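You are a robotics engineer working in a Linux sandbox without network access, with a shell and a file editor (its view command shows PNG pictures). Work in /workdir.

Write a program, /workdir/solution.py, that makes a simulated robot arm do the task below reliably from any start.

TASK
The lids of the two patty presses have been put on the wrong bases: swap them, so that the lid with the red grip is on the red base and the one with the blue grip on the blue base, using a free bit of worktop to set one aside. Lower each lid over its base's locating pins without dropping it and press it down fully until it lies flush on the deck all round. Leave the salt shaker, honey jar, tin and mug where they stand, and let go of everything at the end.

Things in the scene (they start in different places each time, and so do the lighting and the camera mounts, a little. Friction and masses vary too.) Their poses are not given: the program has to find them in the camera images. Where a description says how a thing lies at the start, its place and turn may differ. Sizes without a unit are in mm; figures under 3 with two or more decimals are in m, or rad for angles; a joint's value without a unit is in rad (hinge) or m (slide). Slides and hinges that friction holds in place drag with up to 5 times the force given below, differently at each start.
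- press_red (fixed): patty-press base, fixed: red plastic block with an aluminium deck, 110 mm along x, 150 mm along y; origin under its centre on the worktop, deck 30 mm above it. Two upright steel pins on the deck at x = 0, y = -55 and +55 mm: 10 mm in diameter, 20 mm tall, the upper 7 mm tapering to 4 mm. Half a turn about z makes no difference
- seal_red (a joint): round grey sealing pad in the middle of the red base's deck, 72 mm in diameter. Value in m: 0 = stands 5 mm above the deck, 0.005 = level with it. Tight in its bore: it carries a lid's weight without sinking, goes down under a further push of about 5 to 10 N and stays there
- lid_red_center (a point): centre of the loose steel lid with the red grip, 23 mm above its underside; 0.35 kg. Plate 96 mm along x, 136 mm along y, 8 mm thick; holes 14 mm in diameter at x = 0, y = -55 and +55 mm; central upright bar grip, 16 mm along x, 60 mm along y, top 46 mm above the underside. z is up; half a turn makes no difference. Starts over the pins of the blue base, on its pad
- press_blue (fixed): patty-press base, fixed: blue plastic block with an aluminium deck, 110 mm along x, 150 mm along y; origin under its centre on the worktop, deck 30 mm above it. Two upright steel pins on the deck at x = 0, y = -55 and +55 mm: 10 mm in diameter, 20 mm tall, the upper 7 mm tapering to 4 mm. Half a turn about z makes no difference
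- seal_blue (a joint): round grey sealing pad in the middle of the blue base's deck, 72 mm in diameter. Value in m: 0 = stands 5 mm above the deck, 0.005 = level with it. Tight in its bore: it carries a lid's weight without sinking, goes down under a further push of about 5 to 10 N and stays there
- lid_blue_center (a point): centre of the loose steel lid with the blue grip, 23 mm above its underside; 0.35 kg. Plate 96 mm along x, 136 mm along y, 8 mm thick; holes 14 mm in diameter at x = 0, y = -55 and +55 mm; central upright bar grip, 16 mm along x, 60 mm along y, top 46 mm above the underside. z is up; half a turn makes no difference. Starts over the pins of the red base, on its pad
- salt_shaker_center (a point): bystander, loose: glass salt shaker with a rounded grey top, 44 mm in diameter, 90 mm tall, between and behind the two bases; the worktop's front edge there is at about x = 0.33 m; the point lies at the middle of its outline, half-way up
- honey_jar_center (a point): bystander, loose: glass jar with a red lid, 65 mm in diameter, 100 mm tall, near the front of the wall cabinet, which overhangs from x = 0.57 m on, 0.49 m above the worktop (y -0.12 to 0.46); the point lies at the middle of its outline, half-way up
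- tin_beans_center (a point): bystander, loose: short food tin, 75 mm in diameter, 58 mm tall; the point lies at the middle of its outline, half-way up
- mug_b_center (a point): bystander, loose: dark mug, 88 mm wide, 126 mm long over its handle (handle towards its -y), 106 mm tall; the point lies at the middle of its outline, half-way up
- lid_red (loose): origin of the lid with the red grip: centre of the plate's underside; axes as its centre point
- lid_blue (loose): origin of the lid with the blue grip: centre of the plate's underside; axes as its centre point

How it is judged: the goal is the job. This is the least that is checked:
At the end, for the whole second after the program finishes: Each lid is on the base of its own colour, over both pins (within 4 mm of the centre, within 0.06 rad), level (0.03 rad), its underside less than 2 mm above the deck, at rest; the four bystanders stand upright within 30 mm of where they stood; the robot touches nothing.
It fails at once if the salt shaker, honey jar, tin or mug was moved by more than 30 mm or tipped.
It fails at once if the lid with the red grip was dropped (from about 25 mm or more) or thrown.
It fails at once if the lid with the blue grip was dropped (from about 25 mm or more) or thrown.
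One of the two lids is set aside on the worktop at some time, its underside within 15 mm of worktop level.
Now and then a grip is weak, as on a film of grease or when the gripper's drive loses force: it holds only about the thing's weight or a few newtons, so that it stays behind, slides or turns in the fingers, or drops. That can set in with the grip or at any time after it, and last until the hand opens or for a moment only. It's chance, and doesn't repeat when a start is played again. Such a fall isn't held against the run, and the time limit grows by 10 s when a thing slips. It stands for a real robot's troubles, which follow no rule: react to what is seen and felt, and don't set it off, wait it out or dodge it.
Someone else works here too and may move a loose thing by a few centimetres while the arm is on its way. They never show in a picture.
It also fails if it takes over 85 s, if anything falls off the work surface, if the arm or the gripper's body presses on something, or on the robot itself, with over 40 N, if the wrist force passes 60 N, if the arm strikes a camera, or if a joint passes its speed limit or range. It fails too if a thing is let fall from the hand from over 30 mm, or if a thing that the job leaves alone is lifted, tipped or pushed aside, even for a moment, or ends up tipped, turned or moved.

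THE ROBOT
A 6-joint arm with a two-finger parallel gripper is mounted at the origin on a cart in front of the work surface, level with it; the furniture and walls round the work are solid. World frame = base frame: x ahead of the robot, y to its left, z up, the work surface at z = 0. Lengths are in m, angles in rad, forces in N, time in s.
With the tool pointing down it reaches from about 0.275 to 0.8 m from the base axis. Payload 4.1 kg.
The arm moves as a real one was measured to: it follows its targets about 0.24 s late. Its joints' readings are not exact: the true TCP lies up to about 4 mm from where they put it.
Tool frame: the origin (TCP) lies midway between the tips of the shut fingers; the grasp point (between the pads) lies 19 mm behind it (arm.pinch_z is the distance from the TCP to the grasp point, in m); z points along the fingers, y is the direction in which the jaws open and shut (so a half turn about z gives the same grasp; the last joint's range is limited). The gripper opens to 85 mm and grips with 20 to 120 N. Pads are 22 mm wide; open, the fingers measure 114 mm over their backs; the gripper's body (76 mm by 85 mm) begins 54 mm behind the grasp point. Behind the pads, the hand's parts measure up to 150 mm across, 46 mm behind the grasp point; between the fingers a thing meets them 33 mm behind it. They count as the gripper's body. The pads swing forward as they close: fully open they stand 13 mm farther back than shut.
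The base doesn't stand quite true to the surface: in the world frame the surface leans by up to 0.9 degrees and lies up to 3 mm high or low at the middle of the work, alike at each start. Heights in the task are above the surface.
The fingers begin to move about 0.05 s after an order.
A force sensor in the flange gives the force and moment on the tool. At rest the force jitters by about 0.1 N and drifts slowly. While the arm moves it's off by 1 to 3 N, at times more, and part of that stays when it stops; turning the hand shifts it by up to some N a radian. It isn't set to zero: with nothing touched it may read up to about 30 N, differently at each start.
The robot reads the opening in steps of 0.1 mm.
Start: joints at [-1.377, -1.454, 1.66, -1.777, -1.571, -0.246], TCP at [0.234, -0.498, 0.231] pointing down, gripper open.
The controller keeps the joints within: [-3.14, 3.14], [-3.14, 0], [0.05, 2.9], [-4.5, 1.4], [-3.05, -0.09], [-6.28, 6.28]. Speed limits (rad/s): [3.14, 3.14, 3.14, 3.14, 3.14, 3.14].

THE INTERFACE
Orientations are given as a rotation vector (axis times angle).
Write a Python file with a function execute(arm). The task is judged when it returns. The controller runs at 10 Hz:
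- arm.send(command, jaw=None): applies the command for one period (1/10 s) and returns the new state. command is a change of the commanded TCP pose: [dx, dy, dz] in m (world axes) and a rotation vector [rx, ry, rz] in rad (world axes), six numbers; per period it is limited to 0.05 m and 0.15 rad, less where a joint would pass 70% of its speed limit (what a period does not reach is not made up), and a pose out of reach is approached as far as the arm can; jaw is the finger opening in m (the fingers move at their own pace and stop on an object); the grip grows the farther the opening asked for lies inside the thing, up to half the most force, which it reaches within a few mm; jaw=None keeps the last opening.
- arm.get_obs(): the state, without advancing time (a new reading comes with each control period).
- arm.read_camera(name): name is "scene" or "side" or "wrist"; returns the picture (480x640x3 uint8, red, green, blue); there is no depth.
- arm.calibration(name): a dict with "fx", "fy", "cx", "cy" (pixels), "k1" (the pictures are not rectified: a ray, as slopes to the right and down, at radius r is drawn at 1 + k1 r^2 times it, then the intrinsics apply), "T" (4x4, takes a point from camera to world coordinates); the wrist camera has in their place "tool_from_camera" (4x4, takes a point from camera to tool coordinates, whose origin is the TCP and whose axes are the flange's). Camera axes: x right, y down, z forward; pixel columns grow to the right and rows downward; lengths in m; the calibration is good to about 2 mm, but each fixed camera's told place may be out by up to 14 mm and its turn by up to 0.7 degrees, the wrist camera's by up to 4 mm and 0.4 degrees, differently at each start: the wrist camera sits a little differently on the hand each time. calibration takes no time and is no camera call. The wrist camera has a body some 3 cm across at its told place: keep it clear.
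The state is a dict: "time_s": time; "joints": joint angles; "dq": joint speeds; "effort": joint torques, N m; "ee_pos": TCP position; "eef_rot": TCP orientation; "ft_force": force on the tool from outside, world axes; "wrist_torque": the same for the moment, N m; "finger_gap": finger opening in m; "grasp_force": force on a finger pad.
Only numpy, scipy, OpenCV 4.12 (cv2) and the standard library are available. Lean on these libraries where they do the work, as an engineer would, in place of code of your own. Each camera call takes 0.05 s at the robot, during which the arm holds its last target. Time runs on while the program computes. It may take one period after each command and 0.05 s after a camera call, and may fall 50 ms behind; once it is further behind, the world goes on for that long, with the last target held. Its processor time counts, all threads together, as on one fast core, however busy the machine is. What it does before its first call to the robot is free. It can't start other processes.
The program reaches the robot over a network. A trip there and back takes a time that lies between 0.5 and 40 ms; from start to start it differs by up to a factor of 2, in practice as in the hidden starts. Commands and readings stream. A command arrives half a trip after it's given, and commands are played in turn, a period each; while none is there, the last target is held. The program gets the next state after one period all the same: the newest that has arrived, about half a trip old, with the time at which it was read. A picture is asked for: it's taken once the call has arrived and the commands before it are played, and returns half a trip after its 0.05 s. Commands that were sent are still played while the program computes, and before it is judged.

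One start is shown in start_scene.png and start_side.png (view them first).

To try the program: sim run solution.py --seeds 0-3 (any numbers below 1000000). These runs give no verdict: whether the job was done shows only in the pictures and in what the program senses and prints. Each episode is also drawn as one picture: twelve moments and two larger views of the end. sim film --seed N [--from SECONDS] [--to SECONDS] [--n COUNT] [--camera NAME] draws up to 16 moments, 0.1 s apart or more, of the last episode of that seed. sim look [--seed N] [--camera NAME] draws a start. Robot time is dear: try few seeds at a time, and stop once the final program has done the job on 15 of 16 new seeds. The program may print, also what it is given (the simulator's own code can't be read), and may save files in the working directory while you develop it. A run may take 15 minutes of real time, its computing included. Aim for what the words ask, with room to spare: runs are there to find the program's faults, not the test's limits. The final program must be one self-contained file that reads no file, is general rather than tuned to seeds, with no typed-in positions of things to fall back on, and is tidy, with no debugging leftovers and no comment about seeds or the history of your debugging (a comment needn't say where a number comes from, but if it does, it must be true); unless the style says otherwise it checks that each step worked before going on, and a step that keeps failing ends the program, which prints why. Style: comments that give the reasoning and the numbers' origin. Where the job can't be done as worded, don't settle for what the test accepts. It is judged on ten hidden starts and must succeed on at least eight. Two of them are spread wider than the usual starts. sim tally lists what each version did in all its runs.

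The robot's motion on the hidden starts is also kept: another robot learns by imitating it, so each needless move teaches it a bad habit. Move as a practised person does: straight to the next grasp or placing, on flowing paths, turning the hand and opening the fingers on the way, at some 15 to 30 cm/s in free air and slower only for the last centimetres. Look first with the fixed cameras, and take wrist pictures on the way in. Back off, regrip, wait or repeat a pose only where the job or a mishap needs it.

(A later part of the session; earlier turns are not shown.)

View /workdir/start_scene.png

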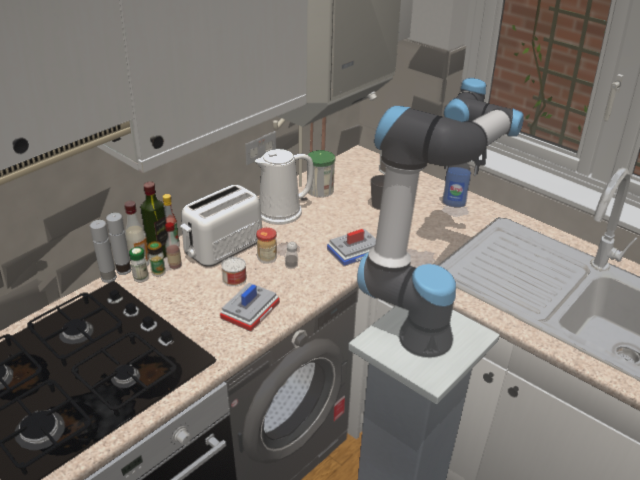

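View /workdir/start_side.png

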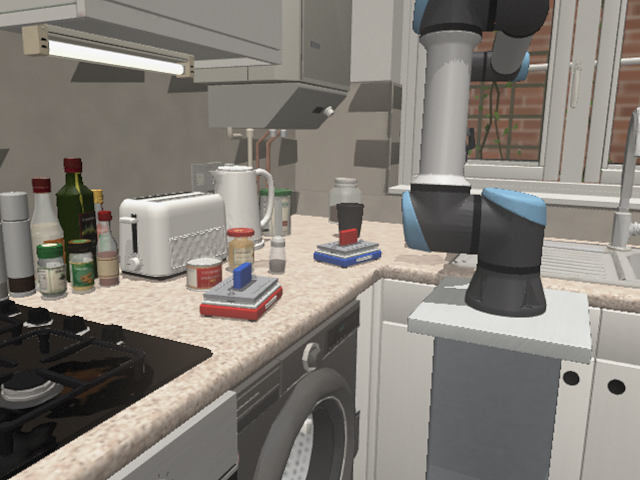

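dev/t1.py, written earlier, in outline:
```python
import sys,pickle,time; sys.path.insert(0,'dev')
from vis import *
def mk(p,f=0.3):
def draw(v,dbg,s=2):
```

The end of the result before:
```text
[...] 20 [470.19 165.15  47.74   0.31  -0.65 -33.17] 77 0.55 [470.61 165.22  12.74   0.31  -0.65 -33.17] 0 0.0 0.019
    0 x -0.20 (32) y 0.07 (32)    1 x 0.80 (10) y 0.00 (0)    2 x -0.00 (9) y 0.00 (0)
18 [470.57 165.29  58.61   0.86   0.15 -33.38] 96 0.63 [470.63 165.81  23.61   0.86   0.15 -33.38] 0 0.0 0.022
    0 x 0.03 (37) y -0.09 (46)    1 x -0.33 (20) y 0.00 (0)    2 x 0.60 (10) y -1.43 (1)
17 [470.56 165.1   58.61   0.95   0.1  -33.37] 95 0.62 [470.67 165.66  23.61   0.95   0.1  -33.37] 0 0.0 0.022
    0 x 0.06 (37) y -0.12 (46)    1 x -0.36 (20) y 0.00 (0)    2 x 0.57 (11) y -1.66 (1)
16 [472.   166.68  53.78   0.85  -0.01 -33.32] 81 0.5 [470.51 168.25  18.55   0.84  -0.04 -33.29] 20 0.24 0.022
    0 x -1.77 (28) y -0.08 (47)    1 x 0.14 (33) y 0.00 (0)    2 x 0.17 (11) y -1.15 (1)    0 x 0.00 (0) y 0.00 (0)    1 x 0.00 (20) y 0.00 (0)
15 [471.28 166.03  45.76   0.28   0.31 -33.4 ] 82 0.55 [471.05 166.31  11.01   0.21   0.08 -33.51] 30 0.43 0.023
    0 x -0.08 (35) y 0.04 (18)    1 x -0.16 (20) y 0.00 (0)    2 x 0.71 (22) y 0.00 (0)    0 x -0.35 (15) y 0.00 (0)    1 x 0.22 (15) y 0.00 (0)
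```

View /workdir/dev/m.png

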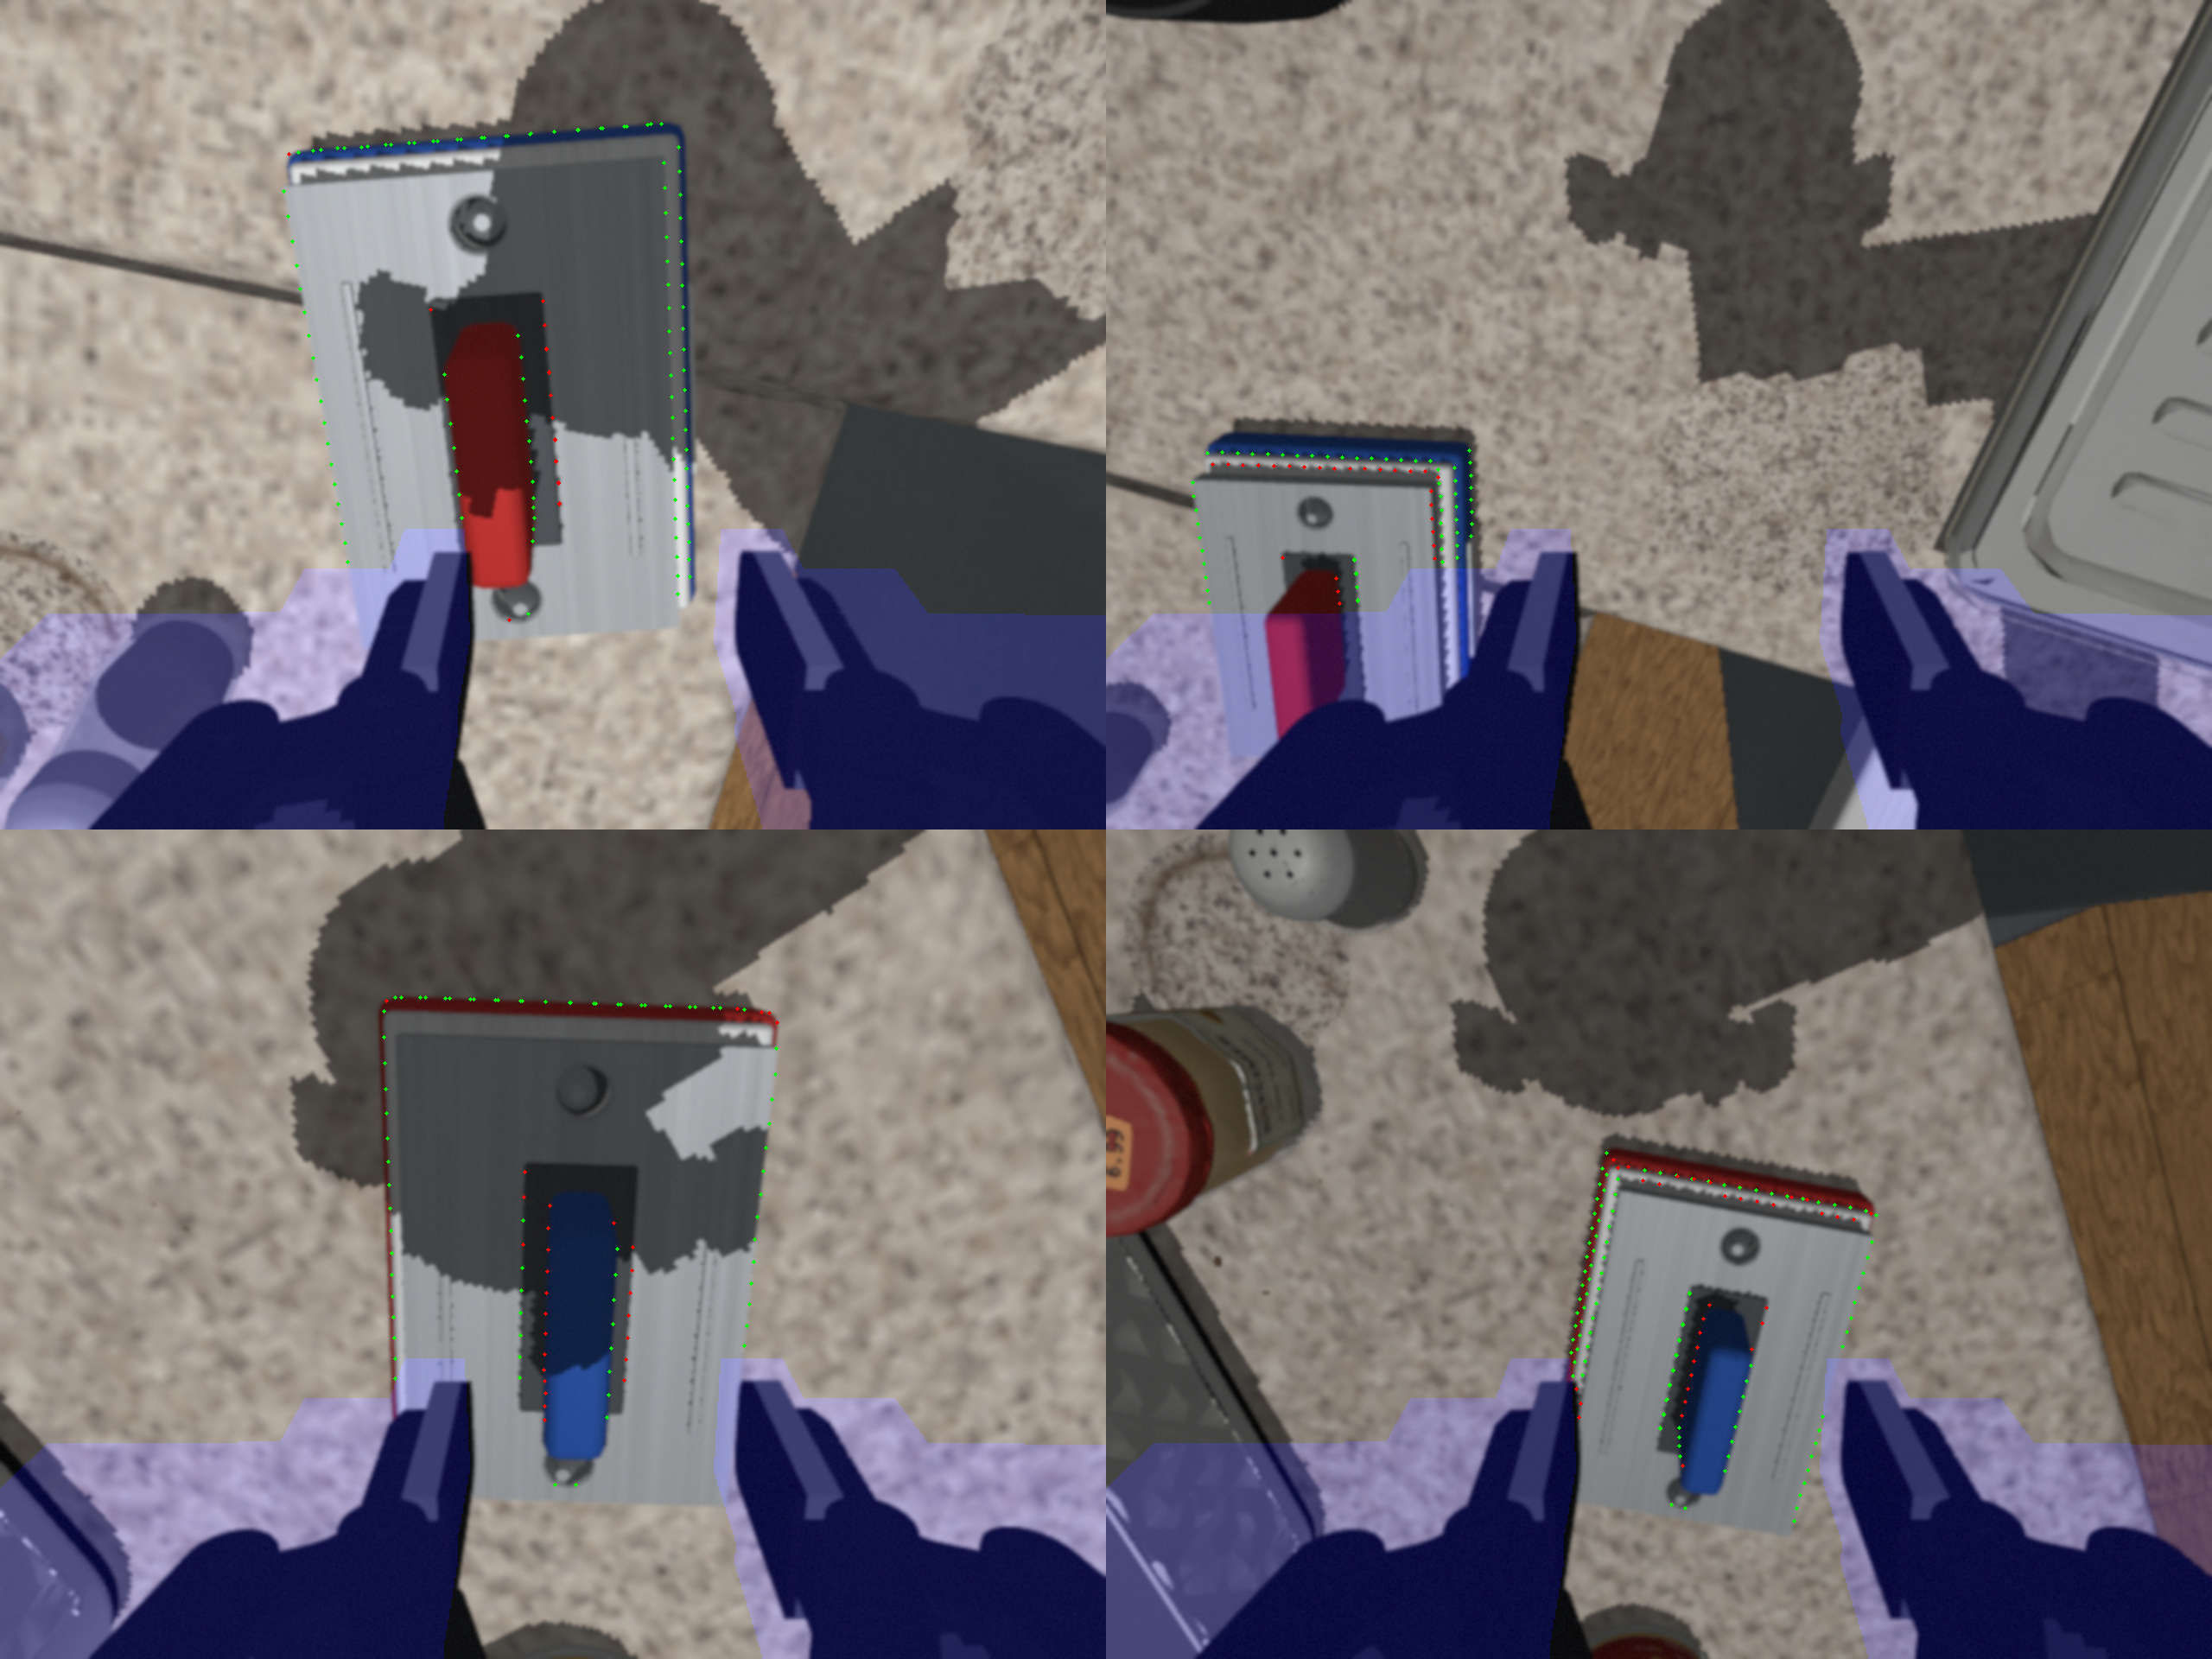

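```bash
cd /workdir; cat > dev/t2.py <<'E'
from t1 import *
v=mk(w[20]); px=(np.array([(900,145),(1557,168),(1472,963)])-(810,0)+.5)/3-.5+(200,70)
P=np.array([(.048,-.068,.008),(-.048,-.068,.008),(-.048,.068,.008)])
r=least_squares(lambda x:(v.project(apply(pose(x[:3],(0,0,x[3])),P))-px).ravel(),[.47,.166,.035,-.58]); print(r.x*1000,r.fun)
T=pose(r.x[:3],(0,0,r.x[3]))
def rect(v,T,z):
    X,Y=np.meshgrid(np.arange(-65,65,.2),np.arange(-85,85,.2)); uv=v.project(apply(T,np.dstack([X,Y,X*0+z])/1000)).astype('f')
    o=cv2.remap(v.image[...,::-1],uv,None,cv2.INTER_CUBIC); o=(255*(o/255.)**.6).astype('uint8')
    for k in range(-60,61,10): o[:,int((k+65)*5)][::4]=(0,255,0)
    for k in range(-80,81,10): o[int((k+85)*5)][::4]=(0,255,0)
    return o
cv2.imwrite('dev/m.png',np.hstack([rect(v,T,8),rect(v,T,-5),rect(v,T,44)]))
E
PYTHONPATH=dev python3 dev/t2.py
```

View /workdir/dev/m.png

```text
Traceback (most recent call last):
  File "/workdir/dev/t2.py", line 1, in <module>
    from t1 import *
  File "/workdir/dev/t1.py", line 2, in <module>
    from vis import *
  File "/workdir/dev/vis.py", line 3, in <module>
    import cv2
ModuleNotFoundError: No module named 'cv2'
```

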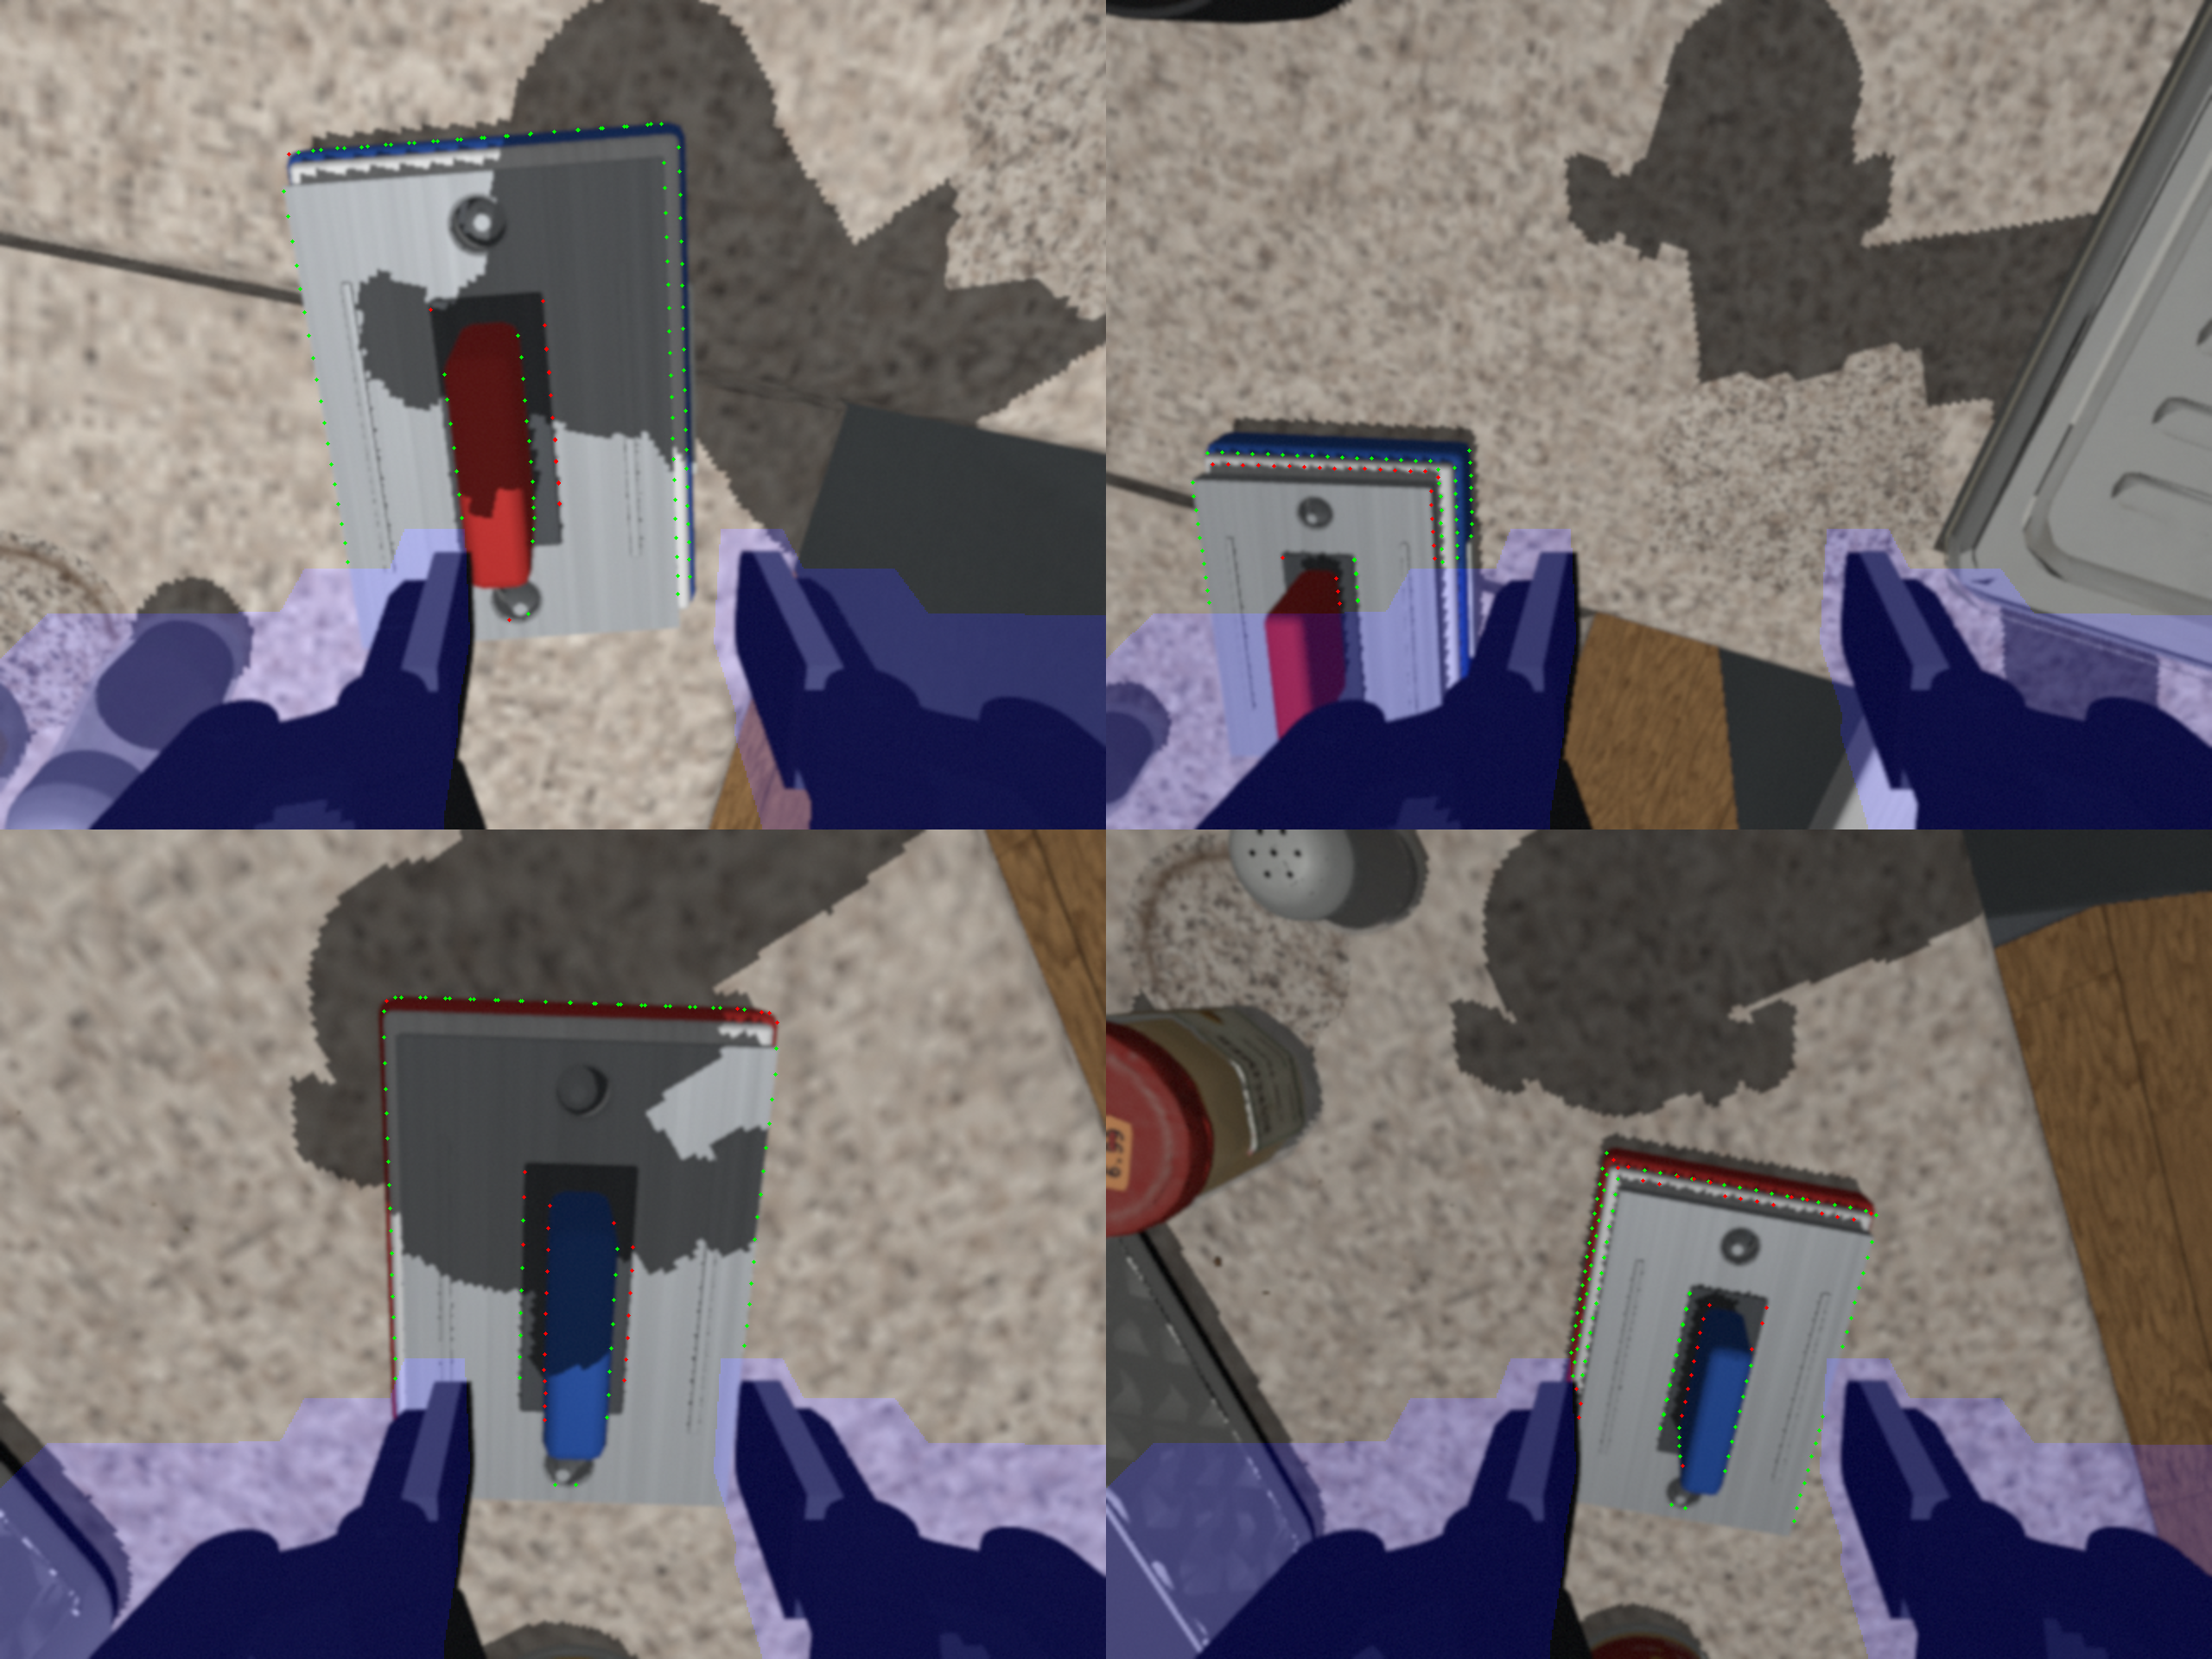

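```bash
cd /workdir; python3 dev/t2.py
```

View /workdir/dev/m.png

```text
[ 474.02  173.85   41.35 -581.76] [-0.92  0.71  1.39  0.11 -0.56 -0.97]
```

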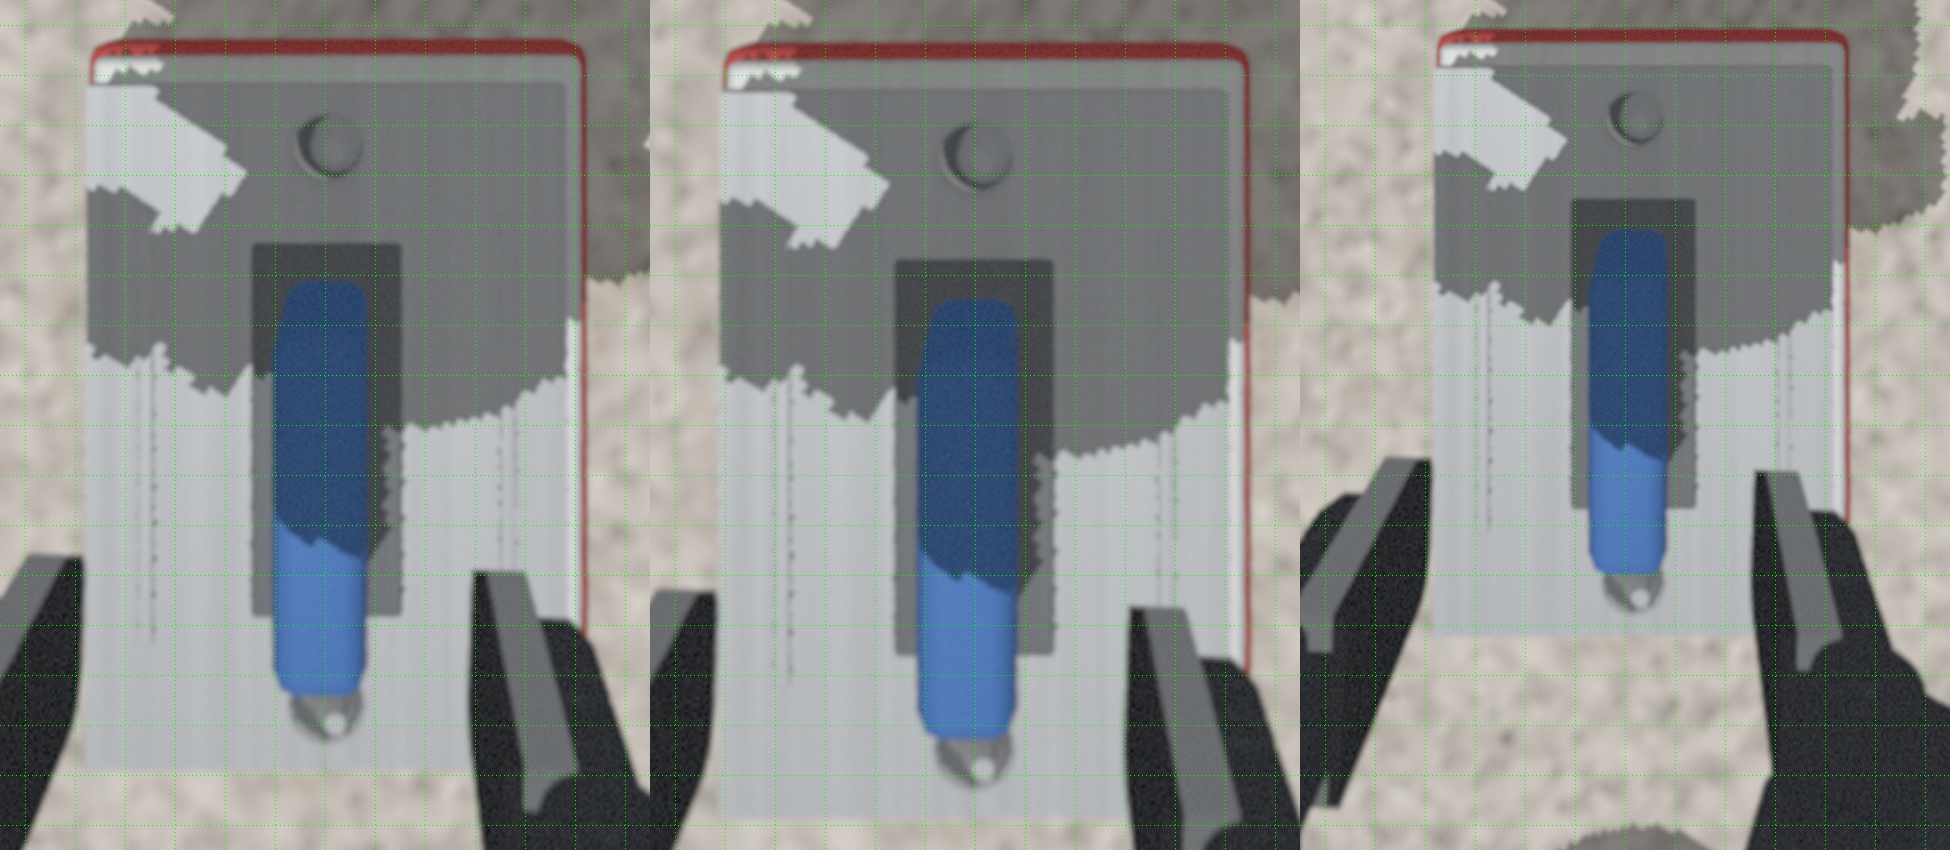

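```bash
cd /workdir; for s in $(seq 4 27); do sim look --seed $s --camera wrist; done | tail -1; cat > dev/t3.py <<'E'
from t1 import *
ims=[w[i][1] for i in (5,9,13,15,19)]+[cv2.imread('pics/look_%d.png'%(s+48))[...,::-1] for s in (5,6,10,11,12,20,23,25,9,18)]
def feats(im):
    s=cv2.resize(im,None,fx=.5,fy=.5,interpolation=cv2.INTER_AREA).astype('f')+4
    L=np.log(s.mean(2)); band=np.abs(cv2.GaussianBlur(L,(0,0),.7)-cv2.GaussianBlur(L,(0,0),2.0))
    tex=cv2.medianBlur(np.clip(band*4000,0,255).astype('uint8'),11)
    b=cv2.blur(s,(5,5)); warm=(b[...,0]-b[...,2])/(b[...,0]+b[...,2])
    return s,tex,warm
rows=[]
for im in ims:
    s,tex,warm=feats(im)
    print(np.percentile(tex[20:120,60:130],[2,50,98]),np.percentile(warm[20:120,60:130],[2,50,98])*100)
    rows.append(np.hstack([s[...,::-1].clip(0,255).astype('uint8'),cv2.applyColorMap(cv2.convertScaleAbs(tex,alpha=3),cv2.COLORMAP_JET),cv2.applyColorMap(np.clip((warm+.05)*1000,0,255).astype('uint8'),cv2.COLORMAP_JET)]))
rows.append(rows[0]*0)
cv2.imwrite('dev/m.png',np.hstack([np.vstack(rows[:8]),np.vstack(rows[8:])]))
E
python3 dev/t3.py
```

View /workdir/dev/m.png

```text
picture: /workdir/pics/look_75.png
[ 18.  91. 255.] [-35.46   6.39   7.74]
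[ 26.  74. 255.] [-4.64  6.08  7.54]
[ 31.  81. 255.] [-2.57  6.18  8.07]
[ 44.98  83.   255.  ] [2.04 6.09 7.43]
[ 43.  89. 255.] [-1.76  6.31 10.91]
[ 34.  57. 180.] [ 1.5   4.97 10.  ]
[ 43.  66. 101.] [1.81 4.77 7.37]
[ 62.  94. 255.] [-28.59  10.19  11.32]
[ 57.  86. 125.] [7.36 8.14 9.27]
[ 57.  91. 255.] [ 3.83  6.05 36.03]
[ 23.  89. 255.] [-1.21  7.67 33.69]
[ 59.  89. 139.] [10.64 11.38 12.46]
[ 56.  93. 192.] [ 8.2   8.96 10.02]
[ 43.  69. 107.] [4.97 7.11 8.71]
[ 58.  93. 255.] [ 8.55  9.62 30.29]
```

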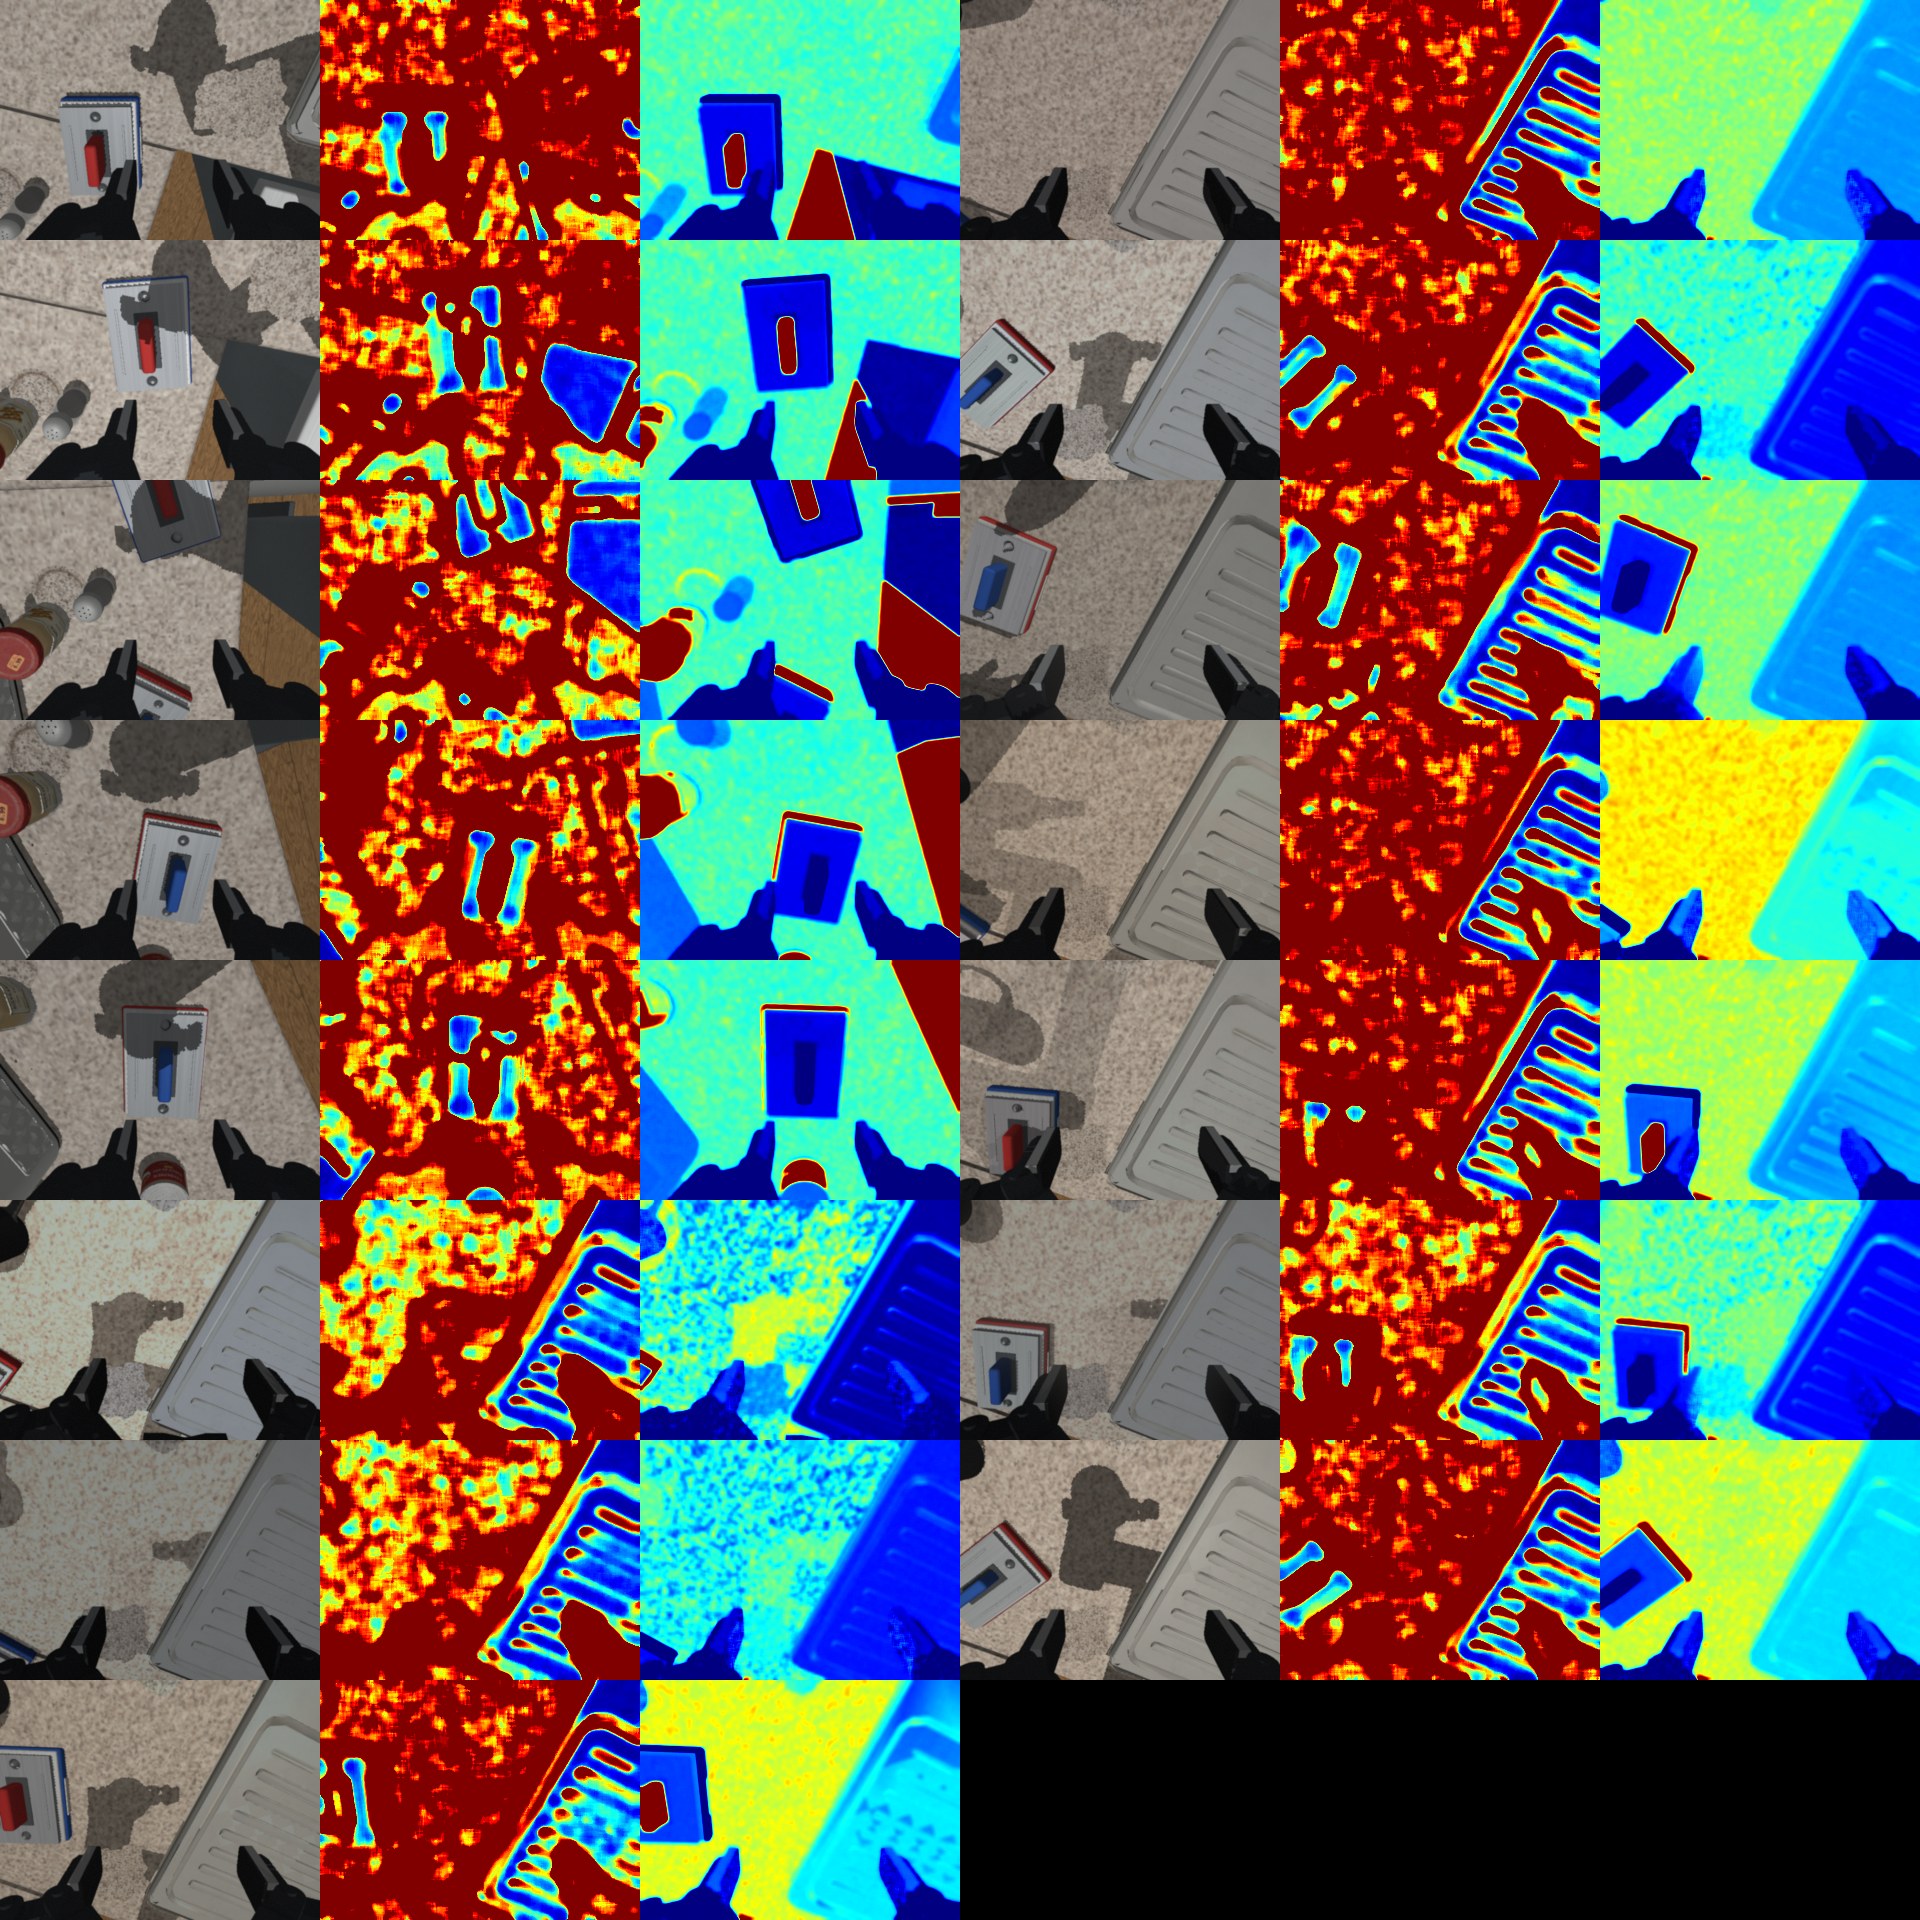

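```bash
cd /workdir; cat >> dev/t3.py <<'E'
rows=[]
for im in ims:
    s=cv2.resize(im,None,fx=.5,fy=.5,interpolation=cv2.INTER_AREA).astype('f')+4; b=cv2.blur(s,(5,5))
    f=lambda i,j:(lambda w:cv2.applyColorMap(np.clip((w-np.median(w[10:130,40:130])+.08)*1600,0,255).astype('uint8'),cv2.COLORMAP_JET))((b[...,i]-b[...,j])/(b[...,i]+b[...,j]))
    rows.append(np.hstack([s[...,::-1].clip(0,255).astype('uint8'),f(1,2),f(0,1)]))
cv2.imwrite('dev/m.png',np.hstack([np.vstack([rows[i] for i in (1,2,5,6)]),np.vstack([rows[i] for i in (9,13,8,10)])]))
E
python3 dev/t3.py >/dev/null
```

View /workdir/dev/m.png

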